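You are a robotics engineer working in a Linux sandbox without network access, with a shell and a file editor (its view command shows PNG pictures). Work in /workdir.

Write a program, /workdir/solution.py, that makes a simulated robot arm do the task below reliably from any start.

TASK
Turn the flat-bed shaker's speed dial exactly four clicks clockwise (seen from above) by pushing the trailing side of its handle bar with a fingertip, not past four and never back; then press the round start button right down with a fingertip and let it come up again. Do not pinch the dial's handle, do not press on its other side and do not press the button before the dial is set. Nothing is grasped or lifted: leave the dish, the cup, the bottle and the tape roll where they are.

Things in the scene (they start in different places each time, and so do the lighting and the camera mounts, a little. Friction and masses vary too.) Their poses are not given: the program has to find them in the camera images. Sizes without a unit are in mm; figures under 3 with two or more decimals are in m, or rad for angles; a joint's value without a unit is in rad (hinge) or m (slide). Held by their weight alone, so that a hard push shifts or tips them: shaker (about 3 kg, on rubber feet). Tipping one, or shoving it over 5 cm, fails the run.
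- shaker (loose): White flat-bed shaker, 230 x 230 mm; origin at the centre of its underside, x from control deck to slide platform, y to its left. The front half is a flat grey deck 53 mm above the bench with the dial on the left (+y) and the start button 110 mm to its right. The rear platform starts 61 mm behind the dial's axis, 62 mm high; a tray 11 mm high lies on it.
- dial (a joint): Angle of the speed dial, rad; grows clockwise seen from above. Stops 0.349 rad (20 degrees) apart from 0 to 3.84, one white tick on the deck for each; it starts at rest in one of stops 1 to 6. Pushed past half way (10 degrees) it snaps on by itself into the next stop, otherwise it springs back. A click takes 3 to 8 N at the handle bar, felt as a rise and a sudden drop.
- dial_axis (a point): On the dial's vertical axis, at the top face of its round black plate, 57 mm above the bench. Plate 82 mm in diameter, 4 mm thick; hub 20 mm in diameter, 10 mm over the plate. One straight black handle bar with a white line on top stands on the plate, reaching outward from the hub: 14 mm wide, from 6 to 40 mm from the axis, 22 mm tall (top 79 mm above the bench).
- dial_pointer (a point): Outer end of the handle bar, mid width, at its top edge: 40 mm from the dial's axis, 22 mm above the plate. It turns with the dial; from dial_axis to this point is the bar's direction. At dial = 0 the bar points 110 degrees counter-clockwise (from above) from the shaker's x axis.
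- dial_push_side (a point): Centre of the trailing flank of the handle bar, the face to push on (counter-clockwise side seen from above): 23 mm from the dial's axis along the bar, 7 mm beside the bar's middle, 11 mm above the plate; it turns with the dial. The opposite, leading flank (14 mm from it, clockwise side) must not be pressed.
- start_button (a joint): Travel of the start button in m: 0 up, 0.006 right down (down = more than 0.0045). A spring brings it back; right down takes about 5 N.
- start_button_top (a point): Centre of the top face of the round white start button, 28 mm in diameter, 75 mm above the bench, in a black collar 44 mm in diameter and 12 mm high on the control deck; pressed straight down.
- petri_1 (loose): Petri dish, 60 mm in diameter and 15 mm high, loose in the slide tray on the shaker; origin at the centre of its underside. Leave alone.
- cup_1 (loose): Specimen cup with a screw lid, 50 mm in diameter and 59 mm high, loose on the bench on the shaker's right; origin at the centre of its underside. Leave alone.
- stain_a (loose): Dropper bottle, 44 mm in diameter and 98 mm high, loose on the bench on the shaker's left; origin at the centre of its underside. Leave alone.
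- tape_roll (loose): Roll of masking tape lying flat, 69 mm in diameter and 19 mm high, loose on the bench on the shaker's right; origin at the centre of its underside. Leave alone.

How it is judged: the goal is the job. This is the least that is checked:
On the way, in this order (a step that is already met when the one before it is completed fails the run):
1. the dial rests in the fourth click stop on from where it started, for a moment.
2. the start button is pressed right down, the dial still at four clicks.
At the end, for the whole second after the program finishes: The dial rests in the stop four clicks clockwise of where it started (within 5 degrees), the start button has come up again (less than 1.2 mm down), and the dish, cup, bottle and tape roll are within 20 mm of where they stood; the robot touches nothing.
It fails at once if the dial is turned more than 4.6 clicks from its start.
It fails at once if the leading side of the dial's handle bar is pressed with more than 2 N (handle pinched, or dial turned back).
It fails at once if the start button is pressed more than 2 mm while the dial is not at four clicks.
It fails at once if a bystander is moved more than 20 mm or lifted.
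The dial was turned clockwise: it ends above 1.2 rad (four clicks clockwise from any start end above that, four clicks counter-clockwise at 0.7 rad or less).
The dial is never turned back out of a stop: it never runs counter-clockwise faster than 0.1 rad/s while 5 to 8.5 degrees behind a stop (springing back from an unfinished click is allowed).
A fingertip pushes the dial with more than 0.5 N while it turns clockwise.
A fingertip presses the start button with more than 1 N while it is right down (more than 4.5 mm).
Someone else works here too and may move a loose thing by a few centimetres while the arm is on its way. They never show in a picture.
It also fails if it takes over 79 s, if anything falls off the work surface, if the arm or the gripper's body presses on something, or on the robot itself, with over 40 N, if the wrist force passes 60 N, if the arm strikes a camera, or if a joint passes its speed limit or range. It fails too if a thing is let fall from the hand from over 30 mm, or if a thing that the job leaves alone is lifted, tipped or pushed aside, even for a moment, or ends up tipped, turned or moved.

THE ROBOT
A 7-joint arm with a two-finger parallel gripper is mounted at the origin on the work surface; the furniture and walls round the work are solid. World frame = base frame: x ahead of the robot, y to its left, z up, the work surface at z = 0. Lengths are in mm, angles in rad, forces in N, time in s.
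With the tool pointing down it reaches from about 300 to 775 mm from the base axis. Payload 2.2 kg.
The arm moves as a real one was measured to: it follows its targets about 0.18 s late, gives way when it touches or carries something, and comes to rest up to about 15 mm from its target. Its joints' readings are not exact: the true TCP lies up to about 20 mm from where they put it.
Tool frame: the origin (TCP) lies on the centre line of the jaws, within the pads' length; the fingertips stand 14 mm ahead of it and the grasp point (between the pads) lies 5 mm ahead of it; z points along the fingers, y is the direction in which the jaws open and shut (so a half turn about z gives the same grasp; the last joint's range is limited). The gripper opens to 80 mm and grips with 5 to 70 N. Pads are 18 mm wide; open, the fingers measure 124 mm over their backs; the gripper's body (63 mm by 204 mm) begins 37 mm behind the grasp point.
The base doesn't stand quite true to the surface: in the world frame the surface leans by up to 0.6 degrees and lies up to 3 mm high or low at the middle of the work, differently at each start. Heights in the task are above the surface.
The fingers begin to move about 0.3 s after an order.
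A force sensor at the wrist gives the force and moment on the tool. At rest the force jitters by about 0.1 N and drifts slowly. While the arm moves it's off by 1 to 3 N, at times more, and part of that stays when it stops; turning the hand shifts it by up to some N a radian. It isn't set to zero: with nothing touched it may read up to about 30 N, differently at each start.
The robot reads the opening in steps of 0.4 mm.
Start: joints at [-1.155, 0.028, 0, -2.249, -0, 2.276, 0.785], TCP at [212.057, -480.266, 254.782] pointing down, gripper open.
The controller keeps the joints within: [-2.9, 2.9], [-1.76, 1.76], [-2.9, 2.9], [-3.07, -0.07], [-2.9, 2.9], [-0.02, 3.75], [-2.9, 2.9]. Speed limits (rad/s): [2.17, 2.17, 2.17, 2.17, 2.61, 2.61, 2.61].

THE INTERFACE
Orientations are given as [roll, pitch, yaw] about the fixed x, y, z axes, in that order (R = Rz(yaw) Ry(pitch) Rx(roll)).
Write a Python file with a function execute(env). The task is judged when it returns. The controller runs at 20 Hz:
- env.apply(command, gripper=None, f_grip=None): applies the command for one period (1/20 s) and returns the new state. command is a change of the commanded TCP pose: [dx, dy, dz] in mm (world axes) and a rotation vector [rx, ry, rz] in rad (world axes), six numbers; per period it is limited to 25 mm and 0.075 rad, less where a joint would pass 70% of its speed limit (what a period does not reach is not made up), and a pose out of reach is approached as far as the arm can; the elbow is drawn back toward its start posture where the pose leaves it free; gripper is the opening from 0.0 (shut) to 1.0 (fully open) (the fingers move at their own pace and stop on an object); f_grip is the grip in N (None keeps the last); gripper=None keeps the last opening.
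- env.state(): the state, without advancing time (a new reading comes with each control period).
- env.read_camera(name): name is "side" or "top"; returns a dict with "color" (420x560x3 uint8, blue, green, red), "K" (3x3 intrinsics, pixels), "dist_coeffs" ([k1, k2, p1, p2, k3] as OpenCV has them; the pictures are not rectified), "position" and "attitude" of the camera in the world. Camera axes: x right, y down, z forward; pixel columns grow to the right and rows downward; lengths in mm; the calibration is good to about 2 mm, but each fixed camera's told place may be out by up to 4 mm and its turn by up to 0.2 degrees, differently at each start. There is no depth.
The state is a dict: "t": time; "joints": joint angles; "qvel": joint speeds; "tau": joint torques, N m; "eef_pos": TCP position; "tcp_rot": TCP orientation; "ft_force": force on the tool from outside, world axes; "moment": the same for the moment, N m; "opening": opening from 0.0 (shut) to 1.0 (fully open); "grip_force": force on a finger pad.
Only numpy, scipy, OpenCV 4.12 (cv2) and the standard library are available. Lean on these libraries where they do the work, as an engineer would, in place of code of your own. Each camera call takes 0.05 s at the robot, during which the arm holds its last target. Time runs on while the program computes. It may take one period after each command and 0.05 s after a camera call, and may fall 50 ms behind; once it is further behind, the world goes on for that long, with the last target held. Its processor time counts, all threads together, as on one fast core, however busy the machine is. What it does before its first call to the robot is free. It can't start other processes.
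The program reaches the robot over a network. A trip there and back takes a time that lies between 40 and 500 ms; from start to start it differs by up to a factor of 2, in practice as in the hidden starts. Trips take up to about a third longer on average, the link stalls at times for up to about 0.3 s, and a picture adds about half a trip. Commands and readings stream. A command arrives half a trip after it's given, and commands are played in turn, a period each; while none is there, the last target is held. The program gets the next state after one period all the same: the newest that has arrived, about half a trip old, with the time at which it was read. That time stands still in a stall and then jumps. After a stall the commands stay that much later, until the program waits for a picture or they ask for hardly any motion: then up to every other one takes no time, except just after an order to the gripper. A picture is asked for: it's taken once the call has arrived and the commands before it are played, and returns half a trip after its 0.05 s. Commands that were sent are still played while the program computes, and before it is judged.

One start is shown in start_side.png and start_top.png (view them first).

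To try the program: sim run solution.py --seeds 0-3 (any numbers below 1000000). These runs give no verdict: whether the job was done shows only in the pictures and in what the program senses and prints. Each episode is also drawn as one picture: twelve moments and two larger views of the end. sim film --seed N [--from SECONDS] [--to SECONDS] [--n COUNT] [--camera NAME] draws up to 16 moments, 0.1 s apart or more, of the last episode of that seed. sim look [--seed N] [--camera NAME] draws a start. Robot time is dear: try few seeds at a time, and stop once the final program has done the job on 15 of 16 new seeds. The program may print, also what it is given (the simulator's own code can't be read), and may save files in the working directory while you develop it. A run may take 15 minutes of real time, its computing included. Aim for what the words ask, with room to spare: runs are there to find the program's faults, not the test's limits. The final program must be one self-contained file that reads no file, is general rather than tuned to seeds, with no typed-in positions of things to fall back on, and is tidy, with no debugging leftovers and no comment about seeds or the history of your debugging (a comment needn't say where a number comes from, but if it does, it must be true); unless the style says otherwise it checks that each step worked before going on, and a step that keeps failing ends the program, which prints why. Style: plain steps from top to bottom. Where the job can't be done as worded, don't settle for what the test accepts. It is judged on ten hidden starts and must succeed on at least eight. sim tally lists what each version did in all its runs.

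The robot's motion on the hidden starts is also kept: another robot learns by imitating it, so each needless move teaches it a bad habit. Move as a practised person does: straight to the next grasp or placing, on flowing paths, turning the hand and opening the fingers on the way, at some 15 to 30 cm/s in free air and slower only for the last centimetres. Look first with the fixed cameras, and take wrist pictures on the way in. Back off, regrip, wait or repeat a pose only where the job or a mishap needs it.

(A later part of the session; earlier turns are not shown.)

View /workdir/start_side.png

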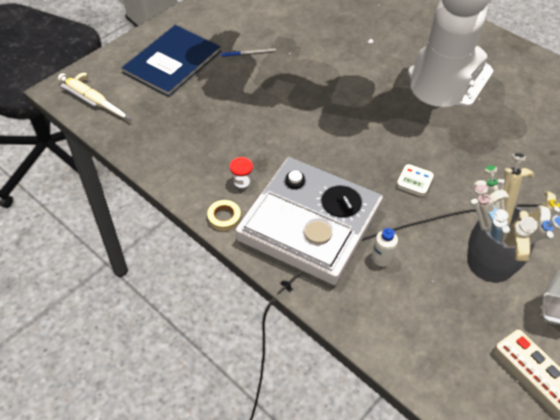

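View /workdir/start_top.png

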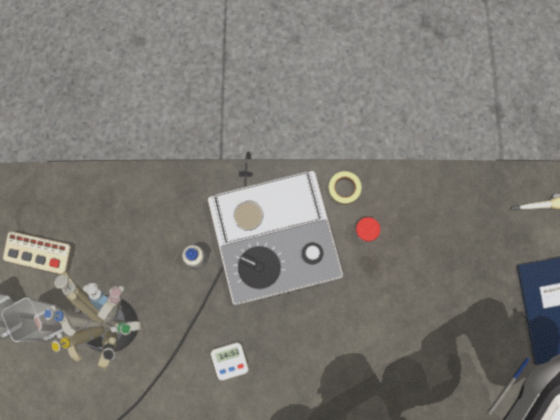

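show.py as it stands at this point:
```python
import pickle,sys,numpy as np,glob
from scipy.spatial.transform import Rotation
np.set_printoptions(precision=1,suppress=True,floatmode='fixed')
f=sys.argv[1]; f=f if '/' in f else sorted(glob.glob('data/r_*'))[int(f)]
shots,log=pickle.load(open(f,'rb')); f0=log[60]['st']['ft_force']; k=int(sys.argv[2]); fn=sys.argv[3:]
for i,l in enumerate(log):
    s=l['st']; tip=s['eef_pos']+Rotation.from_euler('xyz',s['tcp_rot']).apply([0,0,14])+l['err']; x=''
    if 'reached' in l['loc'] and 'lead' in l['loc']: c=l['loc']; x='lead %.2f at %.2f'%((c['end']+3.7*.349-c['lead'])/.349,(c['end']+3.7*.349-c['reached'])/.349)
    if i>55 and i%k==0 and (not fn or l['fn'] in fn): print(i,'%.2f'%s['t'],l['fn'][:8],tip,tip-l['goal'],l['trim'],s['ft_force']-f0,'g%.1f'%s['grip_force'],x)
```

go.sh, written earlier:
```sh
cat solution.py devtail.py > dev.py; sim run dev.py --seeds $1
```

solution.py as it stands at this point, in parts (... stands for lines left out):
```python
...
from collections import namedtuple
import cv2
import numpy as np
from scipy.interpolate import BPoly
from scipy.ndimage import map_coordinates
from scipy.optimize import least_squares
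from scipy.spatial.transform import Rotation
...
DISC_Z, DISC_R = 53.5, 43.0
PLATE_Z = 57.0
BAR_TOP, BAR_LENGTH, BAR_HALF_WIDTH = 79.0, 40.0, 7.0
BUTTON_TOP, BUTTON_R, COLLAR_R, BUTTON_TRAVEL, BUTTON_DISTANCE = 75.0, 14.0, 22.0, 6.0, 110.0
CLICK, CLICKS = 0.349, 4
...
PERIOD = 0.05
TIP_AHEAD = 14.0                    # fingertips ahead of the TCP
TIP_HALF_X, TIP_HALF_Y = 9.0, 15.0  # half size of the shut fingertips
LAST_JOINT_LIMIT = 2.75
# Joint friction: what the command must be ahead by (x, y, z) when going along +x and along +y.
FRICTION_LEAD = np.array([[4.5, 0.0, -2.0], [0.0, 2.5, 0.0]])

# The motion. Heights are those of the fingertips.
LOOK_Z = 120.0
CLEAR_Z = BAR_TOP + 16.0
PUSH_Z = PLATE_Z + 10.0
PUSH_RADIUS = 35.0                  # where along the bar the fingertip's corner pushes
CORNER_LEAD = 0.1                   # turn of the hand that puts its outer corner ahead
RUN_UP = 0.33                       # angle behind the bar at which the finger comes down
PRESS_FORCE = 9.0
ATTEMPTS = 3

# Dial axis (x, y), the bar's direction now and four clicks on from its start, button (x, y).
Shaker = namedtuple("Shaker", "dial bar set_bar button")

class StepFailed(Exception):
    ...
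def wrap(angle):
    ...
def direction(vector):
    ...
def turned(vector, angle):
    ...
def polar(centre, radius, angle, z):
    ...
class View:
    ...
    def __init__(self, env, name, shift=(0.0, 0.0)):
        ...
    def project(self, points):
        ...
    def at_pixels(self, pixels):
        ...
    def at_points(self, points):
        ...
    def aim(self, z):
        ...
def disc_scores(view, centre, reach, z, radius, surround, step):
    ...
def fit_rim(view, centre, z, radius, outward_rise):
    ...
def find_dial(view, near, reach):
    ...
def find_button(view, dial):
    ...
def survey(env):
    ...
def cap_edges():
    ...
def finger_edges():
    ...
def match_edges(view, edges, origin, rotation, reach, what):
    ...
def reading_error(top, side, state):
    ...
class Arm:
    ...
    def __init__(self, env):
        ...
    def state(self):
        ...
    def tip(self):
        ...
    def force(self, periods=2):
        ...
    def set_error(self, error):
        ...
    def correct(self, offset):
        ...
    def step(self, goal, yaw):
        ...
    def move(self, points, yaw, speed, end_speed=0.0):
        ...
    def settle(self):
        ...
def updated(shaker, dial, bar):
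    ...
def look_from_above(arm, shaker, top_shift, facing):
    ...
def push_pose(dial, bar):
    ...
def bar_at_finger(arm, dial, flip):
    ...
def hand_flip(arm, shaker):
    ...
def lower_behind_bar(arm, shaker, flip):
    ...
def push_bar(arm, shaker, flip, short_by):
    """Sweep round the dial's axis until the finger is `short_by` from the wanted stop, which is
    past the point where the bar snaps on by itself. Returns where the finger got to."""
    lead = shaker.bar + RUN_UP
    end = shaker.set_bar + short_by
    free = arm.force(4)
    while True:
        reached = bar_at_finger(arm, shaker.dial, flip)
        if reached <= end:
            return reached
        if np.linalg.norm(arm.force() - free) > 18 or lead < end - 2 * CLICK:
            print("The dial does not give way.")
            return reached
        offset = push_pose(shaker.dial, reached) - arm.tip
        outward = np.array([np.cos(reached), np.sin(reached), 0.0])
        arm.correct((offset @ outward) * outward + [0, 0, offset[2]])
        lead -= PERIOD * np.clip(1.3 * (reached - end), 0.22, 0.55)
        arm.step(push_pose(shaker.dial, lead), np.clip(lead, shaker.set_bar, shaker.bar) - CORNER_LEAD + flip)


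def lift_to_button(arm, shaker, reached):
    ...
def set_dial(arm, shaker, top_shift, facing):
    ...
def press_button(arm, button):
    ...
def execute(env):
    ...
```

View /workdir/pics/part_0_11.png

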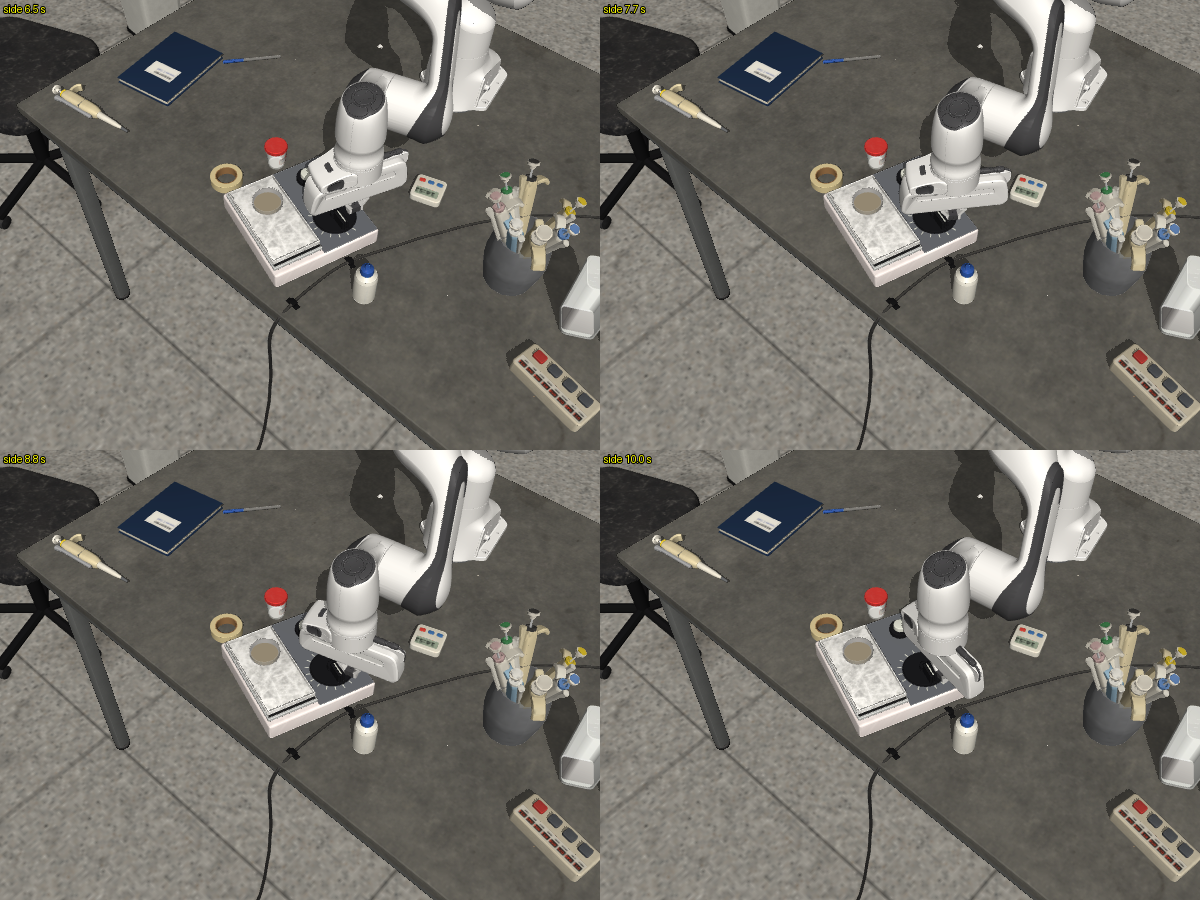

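```bash
cd /workdir; python3 - <<'E'
s=open('solution.py').read()
s=s.replace("PUSH_RADIUS = 35.0 ","PUSH_RADIUS = 42.0 ")
s=s.replace("""        arm.step(push_pose(shaker.dial, lead), np.clip(lead, shaker.set_bar, shaker.bar) - CORNER_LEAD + flip)
""","""        on_arc = max(lead, min(reached - 0.15, on_arc))
        clockwise = np.array([np.sin(on_arc), -np.cos(on_arc), 0.0])
        arm.step(push_pose(shaker.dial, on_arc) + (on_arc - lead) * BAR_LENGTH * clockwise,
                 np.clip(on_arc, shaker.set_bar, shaker.bar) - CORNER_LEAD + flip)
""")
s=s.replace("    lead = shaker.bar + RUN_UP\n","    lead = on_arc = shaker.bar + RUN_UP\n")
s=s.replace("0.22, 0.55)","0.2, 0.3)").replace("RUN_UP = 0.33 ","RUN_UP = 0.28 ")
open('solution.py','w').write(s)
E
sh go.sh 6,11; for i in -2 -1; do python3 show.py $i 3 push_bar; echo; done
```

```text
seed 6: ran (17.97 s)
  peaks (forces smoothed over 0.04 s; joint_speed as a share of its limit): {'wrist_N': 13.19, 'joint_speed': 0.46}
  printed:
      error [-7.7  8.5 -9.5]
      seen: moved [-0.  0.] bar 0.1 at [526.  15.] bar -15
      seen: moved [ 0.  -0.1] bar -0.1 at [526.  15.] bar -96
    The dial stands 4.00 clicks from its start.
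    The button stopped 70.8 mm above the bench, under 11.1 N.
    Done.
    data/r_9223834805.pkl
seed 11: ran (46.17 s)
  peaks (forces smoothed over 0.04 s; joint_speed as a share of its limit): {'wrist_N': 16.26, 'joint_speed': 0.35}
  printed:
      error [-2.1  3.  -3.7]
      seen: moved [0.1 0.1] bar 0.2 at [522.  59.] bar 72
    The dial does not give way.
      seen: moved [ 29.  -20.8] bar -6.1 at [551.  38.] bar 66
    The dial stands 0.31 clicks from its start.
      error [-2.2  3.5 -5. ]
      seen: moved [0.1 0.1] bar 0.2 at [551.  38.] bar 66
    The dial does not give way.
      seen: moved [ 26.2 -20.6] bar -6.0 at [577.  18.] bar 60
    The dial stands 0.30 clicks from its start.
      error [-2.1  4.  -5.4]
      seen: moved [0.1 0.2] bar 0.1 at [577.  18.] bar 60
    The dial does not give way.
      seen: moved [ 23.3 -28.4] bar -6.1 at [601. -11.] bar 54
    The dial stands 0.30 clicks from its start.
    Stopped: the dial could not be set.
    data/r_9223905283.pkl
seed 6 drawn, picture: /workdir/pics/film_19_6.png
seed 11 drawn, picture: /workdir/pics/film_19_11.png
2 run
111 6.33 push_bar [560.4  38.6  68.8] [-0.1  0.5  1.8] [ 3.8 -0.8 -2.1] [ 0.4  1.1 -0.1] g0.0 lead -0.76 at -0.70
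114 6.48 push_bar [560.6  38.5  65.9] [-0.8  2.1 -1.1] [ 3.9 -0.8 -2.3] [ 0.2  0.9 -0.3] g0.0 lead -0.63 at -0.71
117 6.63 push_bar [561.3  36.7  65.1] [-1.0  1.9 -1.9] [ 4.1 -0.8 -1.9] [ 0.0  0.4 -0.5] g0.0 lead -0.51 at -0.63
120 6.78 push_bar [562.7  33.2  65.4] [-0.5  0.1 -1.6] [ 4.3 -0.9 -1.4] [0.7 1.2 0.5] g0.0 lead -0.38 at -0.40
123 6.93 push_bar [564.0  31.1  65.9] [-0.0 -0.4 -1.1] [ 4.4 -0.9 -1.0] [0.6 0.9 0.6] g0.0 lead -0.25 at -0.26
126 7.08 push_bar [565.2  29.9  66.4] [ 0.5  0.2 -0.6] [ 4.4 -0.9 -0.8] [-0.0  0.9  0.2] g0.0 lead -0.12 at -0.18
129 7.23 push_bar [566.2  28.7  66.7] [ 0.9  0.7 -0.3] [ 4.1 -0.8 -0.6] [0.3 0.7 0.1] g0.0 lead 0.01 at -0.14
132 7.38 push_bar [566.9  27.3  66.8] [ 1.1  1.1 -0.2] [ 3.6 -0.7 -0.6] [0.6 0.9 0.4] g0.1 lead 0.14 at -0.05
135 7.53 push_bar [567.0  26.8  66.8] [ 0.8  2.4 -0.2] [ 3.1 -0.5 -0.5] [0.3 2.2 0.3] g0.7 lead 0.27 at 0.00
138 7.68 push_bar [567.3  26.6  66.9] [ 0.7  4.0 -0.1] [ 2.6 -0.4 -0.5] [ 1.3  4.0 -0.2] g1.3 lead 0.40 at 0.02
141 7.83 push_bar [567.9  26.3  67.0] [ 1.5  5.5 -0.0] [ 1.9 -0.2 -0.4] [ 1.6  4.6 -0.3] g1.6 lead 0.53 at 0.04
144 7.98 push_bar [568.3  26.1  67.0] [2.6 6.9 0.0] [ 1.2  0.0 -0.4] [ 2.4  4.6 -0.6] g2.0 lead 0.65 at 0.04
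147 8.13 push_bar [568.4  25.9  67.1] [3.4 8.4 0.1] [ 0.3  0.3 -0.4] [ 3.2  5.1 -0.8] g2.5 lead 0.78 at 0.05
150 8.28 push_bar [568.5  25.8  67.1] [ 4.3 10.0  0.1] [-0.5  0.5 -0.5] [ 3.6  5.7 -1.3] g2.7 lead 0.91 at 0.06
153 8.43 push_bar [568.5  25.7  67.1] [ 5.0 11.5  0.1] [-1.4  0.8 -0.5] [ 3.9  6.4 -1.4] g2.9 lead 1.04 at 0.06
156 8.58 push_bar [568.5  25.6  67.1] [ 5.7 13.0  0.1] [-2.2  1.0 -0.5] [ 4.1  6.9 -1.0] g3.1 lead 1.17 at 0.07
159 8.73 push_bar [568.6  25.5  67.0] [ 6.5 14.5 -0.0] [-3.1  1.3 -0.5] [4.1 7.4 0.1] g3.4 lead 1.30 at 0.08
162 8.88 push_bar [568.6  25.4  66.8] [ 7.3 16.0 -0.2] [-3.9  1.6 -0.5] [4.0 7.7 0.8] g3.7 lead 1.43 at 0.08
165 9.03 push_bar [568.5  25.3  66.9] [ 8.0 17.6 -0.1] [-4.8  1.8 -0.5] [5.2 8.3 0.5] g4.1 lead 1.56 at 0.09
168 9.18 push_bar [568.5  25.2  66.9] [ 8.8 19.1 -0.1] [-5.6  2.1 -0.5] [ 6.0  8.4 -0.1] g4.5 lead 1.69 at 0.10
171 9.33 push_bar [568.5  25.1  67.0] [ 9.5 20.6  0.0] [-6.5  2.4 -0.4] [ 7.1  8.6 -0.5] g4.8 lead 1.82 at 0.11
174 9.48 push_bar [567.8  21.4  67.0] [ 9.5 18.4 -0.0] [-7.2  2.6 -0.4] [4.6 3.2 0.6] g1.3 lead 1.94 at 0.17
177 9.63 push_bar [562.8  10.6  66.1] [ 1.2 10.1 -0.9] [-7.0  2.4 -0.3] [3.1 1.3 0.4] g0.9 lead 2.07 at 1.27
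180 9.78 push_bar [560.1   5.5  65.7] [-2.9  8.4 -1.3] [-5.8  0.7 -0.0] [6.4 3.9 0.5] g2.7 lead 2.20 at 2.18
183 9.93 push_bar [561.1   2.8  66.2] [-1.0  7.3 -0.8] [-4.8 -1.0  0.3] [ 5.5  4.0 -2.5] g2.4 lead 2.33 at 2.15
186 10.08 push_bar [561.2  -0.0  66.3] [ 0.0  6.1 -0.7] [-4.1 -2.1  0.5] [2.5 4.6 0.6] g1.4 lead 2.46 at 2.21
189 10.23 push_bar [561.2  -3.1  66.5] [ 1.0  4.6 -0.5] [-3.7 -2.8  0.7] [2.2 3.0 0.6] g0.9 lead 2.59 at 2.32
192 10.38 push_bar [560.6  -8.5  66.4] [ 1.5  0.7 -0.6] [-3.6 -3.1  0.8] [ 0.8  0.7 -0.5] g0.0 lead 2.72 at 2.51
195 10.53 push_bar [559.1 -14.5  65.6] [ 1.1 -3.8 -1.4] [-3.7 -2.7  1.1] [ 1.8  1.3 -0.4] g0.0 lead 2.85 at 2.84
198 10.68 push_bar [558.4 -16.3  65.2] [ 1.7 -4.1 -1.8] [-4.0 -1.7  1.5] [ 1.8  0.8 -0.2] g0.3 lead 2.98 at 2.99
201 10.83 push_bar [558.2 -17.1  65.3] [ 2.7 -3.6 -1.7] [-4.3 -0.5  2.0] [2.8 0.5 0.1] g0.6 lead 3.10 at 2.99
204 10.98 push_bar [557.9 -17.9  65.4] [ 3.7 -3.1 -1.6] [-4.7  0.8  2.4] [ 3.4  0.8 -1.1] g1.0 lead 3.23 at 3.01
207 11.13 push_bar [557.6 -18.6  65.4] [ 4.9 -2.6 -1.6] [-5.0  2.3  2.8] [ 5.0  0.1 -1.0] g1.3 lead 3.36 at 3.02
210 11.28 push_bar [557.3 -19.3  65.6] [ 6.1 -2.3 -1.4] [-5.4  4.0  3.3] [ 5.6 -0.3 -1.4] g1.7 lead 3.49 at 3.03
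213 11.43 push_bar [556.9 -19.7  66.0] [ 7.4 -2.5 -1.0] [-5.9  5.7  3.6] [ 6.8 -0.3 -1.9] g2.0 lead 3.62 at 3.04
216 11.58 push_bar [555.9 -19.7  66.8] [ 8.0 -2.1 -0.2] [-6.3  7.5  3.8] [ 6.6 -1.4 -1.2] g1.7 lead 3.74 at 3.08
219 11.73 push_bar [552.9 -19.2  67.6] [ 6.1 -0.3  0.6] [-6.5  8.9  3.8] [ 4.8 -0.5 -0.2] g1.1 lead 3.84 at 3.26
222 11.88 push_bar [547.9 -17.8  67.9] [1.8 3.0 0.9] [-6.6  9.3  3.5] [1.7 0.0 0.9] g0.0 lead 3.93 at 3.65

108 6.36 push_bar [495.0  92.2  69.8] [-6.1 -2.5  2.8] [ 4.5 -4.5 -3.9] [-0.9 -0.9 -1.0] g0.0 lead -0.73 at -1.09
111 6.51 push_bar [495.2  91.8  68.7] [-7.6 -3.3  1.7] [ 4.5 -4.6 -4.5] [-1.2 -0.2 -1.0] g0.0 lead -0.60 at -1.09
114 6.66 push_bar [497.8  91.9  67.5] [-6.7 -3.9  0.5] [ 4.5 -4.5 -4.9] [-1.6  0.0 -1.2] g0.0 lead -0.47 at -0.98
117 6.81 push_bar [503.2  92.0  65.4] [-3.0 -5.1 -1.6] [ 4.6 -3.8 -4.8] [-0.3  0.3 -1.6] g0.0 lead -0.34 at -0.57
120 6.95 push_bar [506.5  92.6  63.5] [-1.4 -5.2 -3.5] [ 4.9 -2.3 -4.2] [-0.3 -0.5 -1.0] g0.0 lead -0.21 at -0.23
123 7.11 push_bar [508.9  94.9  62.8] [-0.7 -3.5 -4.2] [ 5.2 -1.0 -3.2] [-2.1 -0.9 -0.6] g0.5 lead -0.08 at -0.07
126 7.26 push_bar [509.7  96.5  62.8] [-1.8 -2.4 -4.2] [ 5.5 -0.1 -2.0] [-2.6 -1.1 -0.7] g0.7 lead 0.05 at -0.03
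129 7.41 push_bar [510.3  97.7  63.0] [-2.9 -1.6 -4.0] [ 5.6  0.3 -0.9] [-3.8 -1.9 -0.9] g1.1 lead 0.18 at -0.03
132 7.56 push_bar [510.5  97.9  63.2] [-4.6 -1.8 -3.8] [5.7 0.5 0.2] [-4.8 -1.7 -0.8] g1.6 lead 0.31 at -0.02
135 7.71 push_bar [510.6  98.3  63.3] [-6.3 -1.6 -3.7] [5.8 0.7 1.2] [-5.6 -1.2 -1.1] g1.9 lead 0.43 at -0.00
138 7.85 push_bar [510.8  98.8  63.4] [-7.7 -0.2 -3.6] [5.8 0.7 2.2] [-5.8 -1.2 -1.5] g2.2 lead 0.56 at -0.00
141 8.00 push_bar [511.0  99.3  63.6] [-9.2  1.0 -3.4] [5.7 0.7 3.1] [-7.0 -0.7 -1.5] g2.6 lead 0.69 at 0.00
144 8.16 push_bar [511.1  99.3  63.7] [-10.7   1.7  -3.3] [5.7 0.5 4.0] [-7.0  0.5 -2.0] g3.1 lead 0.82 at 0.01
147 8.31 push_bar [511.2  99.2  63.8] [-12.2   2.4  -3.2] [5.7 0.4 4.9] [-7.6  1.4 -2.3] g3.5 lead 0.95 at 0.02
150 8.46 push_bar [511.3  99.2  63.9] [-13.7   3.2  -3.1] [5.6 0.3 5.8] [-8.8  1.8 -2.6] g3.8 lead 1.08 at 0.04
153 8.61 push_bar [511.4  99.2  64.0] [-15.2   3.9  -3.0] [5.6 0.2 6.6] [-9.6  2.2 -2.9] g4.1 lead 1.21 at 0.04
156 8.76 push_bar [511.5  99.2  64.1] [-16.7   4.7  -2.9] [5.6 0.1 7.4] [-10.4   2.7  -3.2] g4.4 lead 1.34 at 0.05
159 8.91 push_bar [511.6  99.2  64.2] [-18.2   5.5  -2.8] [5.6 0.1 8.2] [-10.9   2.9  -3.3] g4.7 lead 1.47 at 0.06
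162 9.06 push_bar [511.7  99.2  64.2] [-19.7   6.3  -2.8] [5.5 0.0 9.0] [-11.5   3.1  -3.3] g5.1 lead 1.59 at 0.07
165 9.21 push_bar [511.8  99.1  64.3] [-21.1   7.1  -2.7] [ 5.5 -0.0  9.7] [-10.7   2.7  -3.8] g4.6 lead 1.72 at 0.07
168 9.35 push_bar [514.3  98.6  64.5] [-20.2   7.1  -2.5] [ 5.6  0.1 10.4] [-9.9  4.2 -4.9] g4.3 lead 1.85 at 0.21
171 9.51 push_bar [517.1  97.9  64.5] [-18.7   6.8  -2.5] [ 5.7  0.4 11.1] [-9.4  4.5 -5.7] g4.2 lead 1.98 at 0.42
174 9.65 push_bar [519.2  97.9  64.7] [-18.1   7.3  -2.3] [ 6.0  1.0 11.7] [-8.5  4.9 -5.6] g4.0 lead 2.11 at 0.61
177 9.81 push_bar [521.2  98.5  64.8] [-17.5   8.5  -2.2] [ 6.3  1.5 12.0] [-9.1  4.1 -5.5] g4.0 lead 2.24 at 0.75
180 9.96 push_bar [523.0  98.9  65.2] [-17.1   9.7  -1.8] [ 6.6  1.8 12.0] [-9.4  5.0 -5.5] g4.1 lead 2.37 at 0.86
183 10.11 push_bar [524.9  99.0  65.4] [-16.6  10.8  -1.6] [ 6.8  2.1 12.0] [-8.1  5.4 -5.7] g3.9 lead 2.50 at 0.97
186 10.26 push_bar [526.7  99.0  65.4] [-16.0  11.7  -1.6] [ 7.0  2.3 12.0] [-8.1  5.3 -5.8] g3.9 lead 2.63 at 1.10
189 10.40 push_bar [528.4  99.0  65.4] [-15.6  12.7  -1.6] [ 7.1  2.5 12.0] [-8.3  5.3 -6.2] g3.9 lead 2.76 at 1.21
192 10.56 push_bar [530.3  99.0  65.5] [-15.0  13.7  -1.5] [ 7.2  2.6 12.0] [-8.0  5.6 -6.3] g3.9 lead 2.88 at 1.33
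195 10.70 push_bar [531.8  98.9  65.5] [-14.5  14.8  -1.5] [ 7.3  2.6 12.0] [-8.2  6.0 -5.9] g3.9 lead 3.01 at 1.44
198 10.85 push_bar [533.5  98.7  65.6] [-14.0  15.8  -1.4] [ 7.2  2.6 12.0] [-8.3  5.9 -6.5] g3.9 lead 3.14 at 1.54
201 11.01 push_bar [535.0  98.3  65.9] [-13.4  16.7  -1.1] [ 7.2  2.6 12.0] [-9.0  6.9 -5.5] g4.6 lead 3.27 at 1.63
204 11.16 push_bar [536.3  97.8  66.4] [-13.2  17.5  -0.6] [ 7.1  2.5 12.0] [-8.2  7.8 -5.9] g4.1 lead 3.40 at 1.73
207 11.31 push_bar [537.5  97.4  66.6] [-12.8  18.5  -0.4] [ 7.0  2.4 12.0] [-7.4  7.0 -5.9] g4.0 lead 3.53 at 1.82
210 11.45 push_bar [538.8  97.1  66.7] [-12.4  19.5  -0.3] [ 6.9  2.4 12.0] [-8.0  7.5 -6.0] g4.1 lead 3.66 at 1.92
213 11.60 push_bar [540.1  96.5  66.9] [-11.9  20.4  -0.1] [ 6.7  2.3 12.0] [-7.8  8.1 -6.1] g4.3 lead 3.79 at 2.01
216 11.76 push_bar [541.1  95.7  67.4] [-11.6  21.0   0.4] [ 6.6  2.2 12.0] [-6.9  8.1 -4.5] g4.3 lead 3.92 at 2.10
219 11.91 push_bar [542.0  94.9  68.0] [-11.4  21.7   1.0] [ 6.6  2.2 11.8] [-8.1  8.7 -4.8] g4.7 lead 4.04 at 2.19
222 12.06 push_bar [543.0  94.2  68.2] [-11.0  22.5   1.2] [ 6.6  2.2 11.5] [-7.6  8.9 -4.1] g4.5 lead 4.17 at 2.28
225 12.21 push_bar [544.1  93.6  68.4] [-10.5  23.4   1.4] [ 6.6  2.2 11.2] [-7.1  9.0 -4.9] g4.5 lead 4.30 at 2.37
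228 12.36 push_bar [545.1  92.9  68.5] [-9.9 24.3  1.5] [ 6.6  2.2 10.8] [-7.1  9.4 -4.3] g4.5 lead 4.43 at 2.46
231 12.50 push_bar [546.2  92.3  68.5] [-9.3 25.3  1.5] [ 6.6  2.2 10.4] [-7.0  9.4 -4.5] g4.5 lead 4.56 at 2.54
234 12.66 push_bar [547.2  91.5  68.6] [-8.6 26.1  1.6] [6.6 2.2 9.9] [-6.8 10.2 -5.2] g4.5 lead 4.69 at 2.63
237 12.81 push_bar [548.0  90.7  68.8] [-8.0 26.9  1.8] [6.6 2.2 9.5] [-6.2 10.4 -3.9] g4.6 lead 4.82 at 2.71
240 12.96 push_bar [548.8  90.0  68.9] [-7.4 27.8  1.9] [6.6 2.2 9.0] [-5.9 10.7 -4.3] g4.5 lead 4.95 at 2.79
243 13.11 push_bar [549.5  89.1  69.0] [-6.9 28.6  2.0] [6.7 2.2 8.5] [-6.7 11.1 -2.6] g5.0 lead 5.08 at 2.87
246 13.26 push_bar [550.1  88.4  69.2] [-6.4 29.5  2.2] [6.8 2.2 8.0] [-6.2 10.7 -3.4] g4.6 lead 5.21 at 2.95
249 13.41 push_bar [550.7  87.6  69.3] [-5.8 30.4  2.3] [7.0 2.3 7.4] [-6.2 11.8 -2.9] g5.2 lead 5.33 at 3.03
252 13.56 push_bar [551.2  86.9  69.4] [-5.3 31.2  2.4] [7.2 2.3 6.7] [-6.0 11.3 -2.6] g4.8 lead 5.46 at 3.09
255 13.71 push_bar [551.7  86.1  69.5] [-4.7 31.8  2.5] [7.4 2.3 6.1] [-5.9 11.7 -2.5] g5.0 lead 5.56 at 3.17
258 13.86 push_bar [552.0  85.4  69.6] [-4.3 32.3  2.6] [7.8 2.4 5.4] [-5.6 12.0 -2.4] g4.9 lead 5.66 at 3.24
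375 20.43 push_bar [531.0  74.5  70.9] [-3.3 -1.5  3.9] [ 4.1 -4.7 -4.0] [-0.6 -0.8 -1.1] g0.0 lead -0.92 at -1.05
378 20.57 push_bar [530.9  74.6  69.5] [-5.1 -2.1  2.5] [ 4.1 -4.5 -4.9] [-0.6 -0.6 -0.7] g0.0 lead -0.80 at -1.06
381 20.73 push_bar [531.6  74.9  67.2] [-6.2 -2.5  0.2] [ 4.1 -4.3 -5.3] [-1.4 -0.6 -1.2] g0.0 lead -0.67 at -1.06
384 20.88 push_bar [535.5  75.4  64.8] [-4.0 -2.5 -2.2] [ 4.2 -4.0 -5.2] [-1.2 -1.1 -1.3] g0.0 lead -0.54 at -0.82
387 21.03 push_bar [538.9  76.2  63.0] [-2.5 -2.2 -4.0] [ 4.3 -3.4 -4.4] [-1.1 -0.6 -0.6] g0.0 lead -0.41 at -0.56
390 21.18 push_bar [541.5  77.0  62.7] [-1.6 -1.8 -4.3] [ 4.5 -2.8 -3.3] [-0.1 -0.6 -0.3] g0.0 lead -0.28 at -0.38
393 21.33 push_bar [543.2  77.7  62.9] [-1.8 -1.4 -4.1] [ 4.7 -2.4 -2.1] [-2.5 -1.4 -0.6] g0.8 lead -0.15 at -0.26
396 21.48 push_bar [543.3  77.7  63.0] [-3.5 -1.7 -4.0] [ 4.8 -2.1 -1.0] [-3.4 -1.4 -0.8] g1.1 lead -0.02 at -0.24
399 21.63 push_bar [543.5  77.6  63.1] [-5.2 -1.9 -3.9] [ 5.0 -1.8  0.0] [-4.6 -0.3 -1.2] g1.5 lead 0.11 at -0.23
402 21.78 push_bar [543.7  78.0  63.2] [-6.8 -1.3 -3.8] [ 5.1 -1.5  1.1] [-5.7 -0.1 -1.9] g1.9 lead 0.24 at -0.22
405 21.93 push_bar [543.9  78.6  63.4] [-8.1  0.2 -3.6] [ 5.2 -1.3  2.1] [-5.8  0.3 -1.1] g2.2 lead 0.37 at -0.22
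408 22.08 push_bar [544.1  78.9  63.5] [-9.5  1.4 -3.5] [ 5.2 -1.2  3.1] [-6.5  0.6 -1.9] g2.6 lead 0.49 at -0.21
411 22.23 push_bar [544.2  78.8  63.6] [-10.9   2.2  -3.4] [ 5.2 -1.2  4.0] [-7.0  1.8 -2.2] g3.2 lead 0.62 at -0.20
414 22.38 push_bar [544.3  78.8  63.7] [-12.3   3.1  -3.3] [ 5.3 -1.1  4.9] [-7.7  2.5 -2.5] g3.5 lead 0.75 at -0.18
417 22.53 push_bar [544.4  78.8  63.8] [-13.7   4.0  -3.2] [ 5.3 -1.0  5.8] [-8.3  2.8 -3.0] g3.8 lead 0.88 at -0.18
420 22.68 push_bar [544.5  78.8  63.9] [-15.1   5.0  -3.1] [ 5.3 -1.0  6.7] [-9.1  3.0 -3.0] g4.1 lead 1.01 at -0.17
423 22.83 push_bar [544.6  78.8  63.9] [-16.6   5.9  -3.1] [ 5.4 -0.9  7.5] [-9.3  3.6 -3.0] g4.4 lead 1.14 at -0.16
426 22.98 push_bar [544.7  78.7  64.0] [-18.0   6.8  -3.0] [ 5.4 -0.8  8.4] [-10.1   3.6  -3.1] g4.7 lead 1.27 at -0.15
429 23.12 push_bar [544.8  78.7  64.1] [-19.4   7.8  -2.9] [ 5.5 -0.6  9.2] [-10.8   3.8  -3.6] g5.0 lead 1.40 at -0.15
432 23.28 push_bar [545.8  78.4  64.2] [-19.9   8.4  -2.8] [ 5.6 -0.5  9.9] [-9.3  3.7 -5.7] g4.1 lead 1.53 at -0.12
435 23.43 push_bar [548.6  77.6  64.3] [-18.4   8.1  -2.7] [ 5.7 -0.2 10.7] [-9.1  4.2 -4.9] g4.1 lead 1.65 at 0.09
438 23.58 push_bar [551.0  77.2  64.4] [-17.5   8.3  -2.6] [ 6.1  0.3 11.4] [-8.6  5.3 -6.0] g4.0 lead 1.78 at 0.28
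441 23.73 push_bar [553.1  77.3  64.6] [-16.8   9.0  -2.4] [ 6.5  0.9 12.0] [-8.3  5.3 -6.2] g3.8 lead 1.91 at 0.45
444 23.88 push_bar [555.2  77.6  64.8] [-16.0  10.2  -2.2] [ 6.9  1.4 12.0] [-8.7  4.9 -5.6] g3.7 lead 2.04 at 0.58
447 24.03 push_bar [557.0  77.8  65.2] [-15.5  11.3  -1.8] [ 7.1  1.7 12.0] [-8.1  4.7 -5.1] g3.8 lead 2.17 at 0.70
450 24.18 push_bar [558.8  77.8  65.5] [-14.9  12.3  -1.5] [ 7.4  2.0 12.0] [-8.7  5.4 -6.4] g3.8 lead 2.30 at 0.82
453 24.33 push_bar [560.7  77.7  65.5] [-14.2  13.4  -1.5] [ 7.6  2.1 12.0] [-8.8  5.1 -6.3] g3.9 lead 2.43 at 0.93
456 24.48 push_bar [562.4  77.6  65.5] [-13.6  14.4  -1.5] [ 7.7  2.2 12.0] [-8.3  6.1 -5.6] g3.9 lead 2.56 at 1.04
459 24.62 push_bar [564.0  77.4  65.6] [-13.1  15.5  -1.4] [ 7.7  2.3 12.0] [-8.6  5.8 -6.2] g3.9 lead 2.69 at 1.15
462 24.78 push_bar [565.7  77.1  65.6] [-12.4  16.5  -1.4] [ 7.7  2.2 12.0] [-7.6  6.1 -5.5] g3.9 lead 2.82 at 1.24
465 24.93 push_bar [567.2  76.8  65.6] [-11.8  17.5  -1.4] [ 7.6  2.2 12.0] [-7.4  6.1 -6.3] g3.9 lead 2.94 at 1.34
468 25.08 push_bar [568.7  76.4  65.7] [-11.3  18.5  -1.3] [ 7.4  2.0 12.0] [-7.5  6.9 -6.4] g4.0 lead 3.07 at 1.43
471 25.23 push_bar [569.9  75.9  66.0] [-10.9  19.4  -1.0] [ 7.1  1.9 12.0] [-7.1  7.0 -5.5] g4.0 lead 3.20 at 1.49
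474 25.38 push_bar [570.9  75.3  66.4] [-10.6  20.2  -0.6] [ 6.8  1.7 12.0] [-8.0  7.0 -5.8] g4.2 lead 3.33 at 1.61
477 25.52 push_bar [571.8  74.7  66.8] [-10.4  21.1  -0.2] [ 6.6  1.6 12.0] [-7.8  7.6 -4.7] g4.4 lead 3.46 at 1.69
480 25.68 push_bar [572.7  74.1  67.3] [-10.1  22.0   0.3] [ 6.4  1.5 12.0] [-7.0  9.1 -4.7] g4.4 lead 3.59 at 1.77
483 25.83 push_bar [573.6  73.4  67.7] [-9.8 22.9  0.7] [ 6.3  1.4 11.9] [-6.7  8.8 -5.8] g4.2 lead 3.72 at 1.84
486 25.98 push_bar [574.5  72.7  67.9] [-9.4 23.8  0.9] [ 6.1  1.3 11.7] [-6.7  8.7 -5.2] g4.3 lead 3.85 at 1.92
489 26.13 push_bar [575.5  72.2  67.9] [-8.9 24.8  0.9] [ 6.0  1.3 11.4] [-6.5  9.5 -5.3] g4.3 lead 3.98 at 2.00
492 26.28 push_bar [576.3  71.4  68.1] [-8.4 25.7  1.1] [ 5.8  1.2 11.2] [-6.4  9.0 -5.4] g4.4 lead 4.10 at 2.08
495 26.43 push_bar [577.0  70.7  68.3] [-8.1 26.5  1.3] [ 5.7  1.2 10.9] [-5.4  9.6 -5.0] g4.4 lead 4.23 at 2.16
498 26.58 push_bar [577.7  70.0  68.4] [-7.7 27.5  1.4] [ 5.6  1.2 10.5] [-5.6  9.9 -4.8] g4.5 lead 4.36 at 2.23
501 26.73 push_bar [578.4  69.3  68.6] [-7.2 28.5  1.6] [ 5.6  1.1 10.1] [-5.1 10.6 -4.8] g4.5 lead 4.49 at 2.30
504 26.88 push_bar [579.0  68.7  68.7] [-6.7 29.5  1.7] [5.6 1.1 9.7] [-5.7 10.3 -4.3] g4.7 lead 4.62 at 2.36
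507 27.03 push_bar [579.5  68.0  68.8] [-6.2 30.5  1.8] [5.6 1.1 9.2] [-4.8 10.9 -4.7] g4.5 lead 4.75 at 2.43
510 27.18 push_bar [580.1  67.2  68.9] [-5.7 31.4  1.9] [5.6 1.2 8.7] [-4.5 10.9 -3.7] g4.7 lead 4.88 at 2.50
513 27.33 push_bar [580.6  66.2  69.1] [-5.1 32.0  2.1] [5.8 1.2 8.2] [-5.1 10.9 -4.2] g4.6 lead 5.01 at 2.58
516 27.48 push_bar [581.1  65.0  69.2] [-4.5 32.4  2.2] [6.0 1.2 7.6] [-4.4 11.6 -3.8] g4.7 lead 5.14 at 2.69
519 27.63 push_bar [581.4  63.9  69.4] [-3.9 32.9  2.4] [6.4 1.3 7.0] [-4.5 10.8 -2.7] g4.9 lead 5.27 at 2.79
522 27.78 push_bar [581.7  63.1  69.6] [-3.3 33.8  2.6] [6.9 1.3 6.3] [-5.0 12.6 -1.8] g5.0 lead 5.39 at 2.86
525 27.93 push_bar [581.9  62.8  69.7] [-2.8 35.1  2.7] [7.5 1.3 5.6] [-4.4 13.1 -1.6] g5.1 lead 5.52 at 2.94
528 28.08 push_bar [582.0  62.4  69.7] [-2.4 36.4  2.7] [8.2 1.4 4.9] [-4.3 13.4 -0.2] g5.3 lead 5.65 at 2.99
648 34.82 push_bar [561.7  55.8  70.4] [-3.6 -1.5  3.4] [ 3.6 -4.4 -4.4] [-0.5 -0.2 -0.9] g0.0 lead -1.08 at -1.21
651 34.97 push_bar [561.6  56.0  68.7] [-5.5 -1.8  1.7] [ 3.7 -4.1 -5.2] [-0.6 -0.4 -0.8] g0.0 lead -0.95 at -1.22
654 35.12 push_bar [562.8  56.3  66.2] [-6.0 -1.9 -0.8] [ 3.7 -3.9 -5.4] [-0.7 -0.3 -0.7] g0.0 lead -0.82 at -1.20
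657 35.27 push_bar [566.7  56.9  63.9] [-4.0 -1.7 -3.1] [ 3.8 -3.5 -5.0] [-1.0 -0.2 -0.7] g0.0 lead -0.69 at -0.94
660 35.41 push_bar [569.6  57.4  62.7] [-3.0 -1.4 -4.3] [ 4.0 -3.0 -4.0] [-1.3 -0.7 -1.9] g0.0 lead -0.56 at -0.72
663 35.57 push_bar [572.4  58.1  62.8] [-2.0 -0.9 -4.2] [ 4.2 -2.7 -2.8] [-1.0 -0.3 -1.2] g0.0 lead -0.43 at -0.61
666 35.72 push_bar [574.4  58.6  63.3] [-1.9 -0.5 -3.7] [ 4.3 -2.5 -1.8] [-2.8 -0.6 -0.7] g0.7 lead -0.30 at -0.45
669 35.87 push_bar [574.5  58.4  63.4] [-3.6 -0.7 -3.6] [ 4.3 -2.5 -0.8] [-3.5 -0.4 -1.0] g1.1 lead -0.18 at -0.43
672 36.02 push_bar [574.7  58.5  63.5] [-5.4 -0.5 -3.5] [ 4.4 -2.3  0.2] [-4.2 -0.4 -1.3] g1.5 lead -0.05 at -0.41
675 36.17 push_bar [574.9  59.0  63.6] [-6.7  0.6 -3.4] [ 4.4 -2.2  1.1] [-5.3 -0.2 -1.7] g1.8 lead 0.08 at -0.40
678 36.32 push_bar [575.2  59.6  63.7] [-7.9  2.2 -3.3] [ 4.4 -2.3  2.0] [-5.5  0.7 -1.6] g2.2 lead 0.21 at -0.40
681 36.47 push_bar [575.4  59.7  63.9] [-9.1  3.3 -3.1] [ 4.3 -2.4  2.9] [-6.2  2.0 -2.0] g2.8 lead 0.34 at -0.38
684 36.62 push_bar [575.6  59.6  64.0] [-10.4   4.3  -3.0] [ 4.3 -2.6  3.7] [-6.8  3.0 -2.2] g3.2 lead 0.47 at -0.37
687 36.77 push_bar [575.7  59.6  64.0] [-11.7   5.4  -3.0] [ 4.2 -2.7  4.6] [-7.3  3.3 -2.5] g3.5 lead 0.60 at -0.36
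690 36.91 push_bar [575.7  59.6  64.1] [-13.0   6.5  -2.9] [ 4.1 -2.8  5.3] [-7.9  3.6 -2.8] g3.8 lead 0.73 at -0.35
693 37.07 push_bar [575.9  59.5  64.2] [-14.3   7.6  -2.8] [ 4.0 -2.9  6.1] [-8.5  4.4 -3.3] g4.2 lead 0.86 at -0.35
696 37.22 push_bar [575.9  59.5  64.3] [-15.6   8.6  -2.7] [ 4.0 -3.0  6.9] [-9.1  4.9 -3.1] g4.5 lead 0.99 at -0.34
699 37.37 push_bar [576.0  59.4  64.3] [-16.9   9.7  -2.7] [ 3.9 -3.1  7.6] [-9.5  5.3 -3.1] g4.8 lead 1.11 at -0.33
702 37.52 push_bar [576.1  59.4  64.4] [-18.2  10.8  -2.6] [ 3.9 -3.2  8.3] [-10.4   5.7  -3.6] g5.1 lead 1.24 at -0.32
705 37.66 push_bar [576.2  59.3  64.5] [-19.5  11.9  -2.5] [ 3.8 -3.2  9.0] [-10.0   6.1  -3.9] g4.9 lead 1.37 at -0.31
708 37.82 push_bar [578.5  58.3  64.6] [-18.5  11.7  -2.4] [ 3.9 -3.2  9.7] [-8.8  5.8 -4.4] g4.4 lead 1.50 at -0.19
711 37.97 push_bar [580.9  57.2  64.7] [-17.4  11.3  -2.3] [ 4.1 -2.9 10.3] [-8.8  6.1 -4.8] g4.3 lead 1.63 at 0.02
714 38.11 push_bar [583.0  56.6  64.8] [-16.6  11.6  -2.2] [ 4.4 -2.5 10.9] [-8.7  7.1 -5.7] g4.1 lead 1.76 at 0.19
717 38.27 push_bar [585.3  56.4  65.0] [-15.6  12.3  -2.0] [ 4.9 -2.1 11.5] [-8.2  7.0 -5.6] g4.2 lead 1.89 at 0.36
720 38.42 push_bar [587.1  56.3  65.3] [-14.9  13.3  -1.7] [ 5.2 -1.7 12.0] [-7.2  6.2 -5.6] g4.0 lead 2.02 at 0.49
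723 38.57 push_bar [588.8  56.0  65.8] [-14.3  14.2  -1.2] [ 5.6 -1.5 12.0] [-7.3  6.7 -5.5] g3.9 lead 2.15 at 0.60
726 38.71 push_bar [590.4  55.6  66.1] [-13.7  14.9  -0.9] [ 5.9 -1.2 12.0] [-7.0  6.4 -6.1] g3.9 lead 2.27 at 0.73
729 38.87 push_bar [592.4  55.1  66.2] [-12.7  15.7  -0.8] [ 6.2 -1.0 12.0] [-7.2  7.0 -5.6] g4.0 lead 2.40 at 0.85
732 39.02 push_bar [594.1  54.7  66.2] [-12.0  16.5  -0.8] [ 6.4 -0.9 12.0] [-6.3  7.2 -6.0] g4.0 lead 2.53 at 0.97
735 39.17 push_bar [595.8  54.2  66.2] [-11.1  17.4  -0.8] [ 6.6 -0.8 12.0] [-6.1  7.4 -5.6] g4.0 lead 2.66 at 1.08
738 39.32 push_bar [597.5  53.6  66.3] [-10.3  18.2  -0.7] [ 6.6 -0.7 12.0] [-6.1  8.2 -5.0] g4.2 lead 2.79 at 1.19
741 39.47 push_bar [598.9  52.9  66.7] [-9.6 19.0 -0.3] [ 6.7 -0.7 12.0] [-5.4  8.5 -5.3] g4.1 lead 2.92 at 1.30
744 39.62 push_bar [600.1  52.1  67.1] [-9.0 19.6  0.1] [ 6.7 -0.7 12.0] [-7.1  9.0 -4.6] g4.6 lead 3.05 at 1.40
747 39.77 push_bar [601.3  51.5  67.4] [-8.4 20.5  0.4] [ 6.7 -0.7 11.9] [-6.1  8.9 -5.8] g4.1 lead 3.18 at 1.50
750 39.92 push_bar [602.5  51.0  67.4] [-7.7 21.6  0.4] [ 6.6 -0.7 11.8] [-6.5  8.5 -5.6] g4.2 lead 3.31 at 1.58
753 40.06 push_bar [603.4  50.4  67.4] [-7.2 22.7  0.4] [ 6.5 -0.7 11.7] [-5.9  9.4 -5.6] g4.3 lead 3.44 at 1.65
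756 40.22 push_bar [604.3  49.7  67.5] [-6.6 23.6  0.5] [ 6.4 -0.8 11.6] [-5.6  9.6 -4.6] g4.6 lead 3.56 at 1.72
759 40.37 push_bar [605.0  49.0  67.8] [-6.3 24.5  0.8] [ 6.2 -0.8 11.4] [-5.3  9.7 -5.2] g4.3 lead 3.69 at 1.79
762 40.52 push_bar [605.6  48.2  68.0] [-5.9 25.4  1.0] [ 6.1 -0.9 11.2] [-4.8 10.4 -5.3] g4.6 lead 3.82 at 1.87
765 40.67 push_bar [606.2  47.5  68.3] [-5.5 26.3  1.3] [ 6.0 -0.9 10.9] [-4.9 10.5 -5.4] g4.5 lead 3.95 at 1.94
768 40.82 push_bar [606.9  46.8  68.3] [-4.9 27.3  1.3] [ 6.0 -0.9 10.5] [-4.4 10.3 -5.4] g4.4 lead 4.08 at 2.01
771 40.97 push_bar [607.5  46.1  68.4] [-4.4 28.2  1.4] [ 6.0 -0.9 10.2] [-4.3 10.7 -4.5] g4.6 lead 4.21 at 2.07
774 41.12 push_bar [608.0  45.3  68.6] [-3.9 29.1  1.6] [ 6.0 -0.9  9.8] [-4.1 11.0 -4.6] g4.7 lead 4.34 at 2.15
777 41.27 push_bar [608.4  44.5  68.7] [-3.4 30.0  1.7] [ 6.0 -0.9  9.4] [-4.0 10.8 -4.4] g4.6 lead 4.47 at 2.22
780 41.42 push_bar [608.9  43.6  68.9] [-2.8 30.7  1.9] [ 6.2 -0.9  8.9] [-3.8 11.1 -4.3] g4.6 lead 4.60 at 2.29
783 41.56 push_bar [609.2  42.4  69.1] [-2.3 31.1  2.1] [ 6.4 -0.9  8.4] [-3.7 12.4 -4.0] g4.8 lead 4.72 at 2.39
786 41.72 push_bar [609.5  41.3  69.3] [-1.7 31.6  2.3] [ 6.8 -0.8  7.8] [-3.5 11.4 -3.1] g4.6 lead 4.85 at 2.49
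789 41.87 push_bar [609.8  40.5  69.5] [-1.1 32.4  2.5] [ 7.3 -0.8  7.1] [-3.5 12.6 -2.6] g5.1 lead 4.98 at 2.60
792 42.02 push_bar [609.9  40.2  69.5] [-0.6 33.8  2.5] [ 7.9 -0.8  6.5] [-2.9 13.4 -2.3] g5.0 lead 5.11 at 2.64
795 42.17 push_bar [610.0  39.9  69.6] [-0.1 35.1  2.6] [ 8.6 -0.9  5.8] [-2.9 14.4 -1.7] g5.2 lead 5.24 at 2.68
798 42.32 push_bar [610.0  39.6  69.6] [ 0.4 36.5  2.6] [ 9.3 -0.9  5.1] [-2.4 14.3 -0.6] g5.5 lead 5.37 at 2.72
801 42.47 push_bar [610.1  38.9  69.6] [ 0.9 37.5  2.6] [10.1 -0.9  4.3] [-2.1 15.1 -0.7] g5.7 lead 5.50 at 2.75
804 42.62 push_bar [610.2  36.5  69.7] [ 1.8 36.5  2.7] [11.1 -1.0  3.6] [-2.7 13.7 -0.2] g5.4 lead 5.63 at 2.90
```

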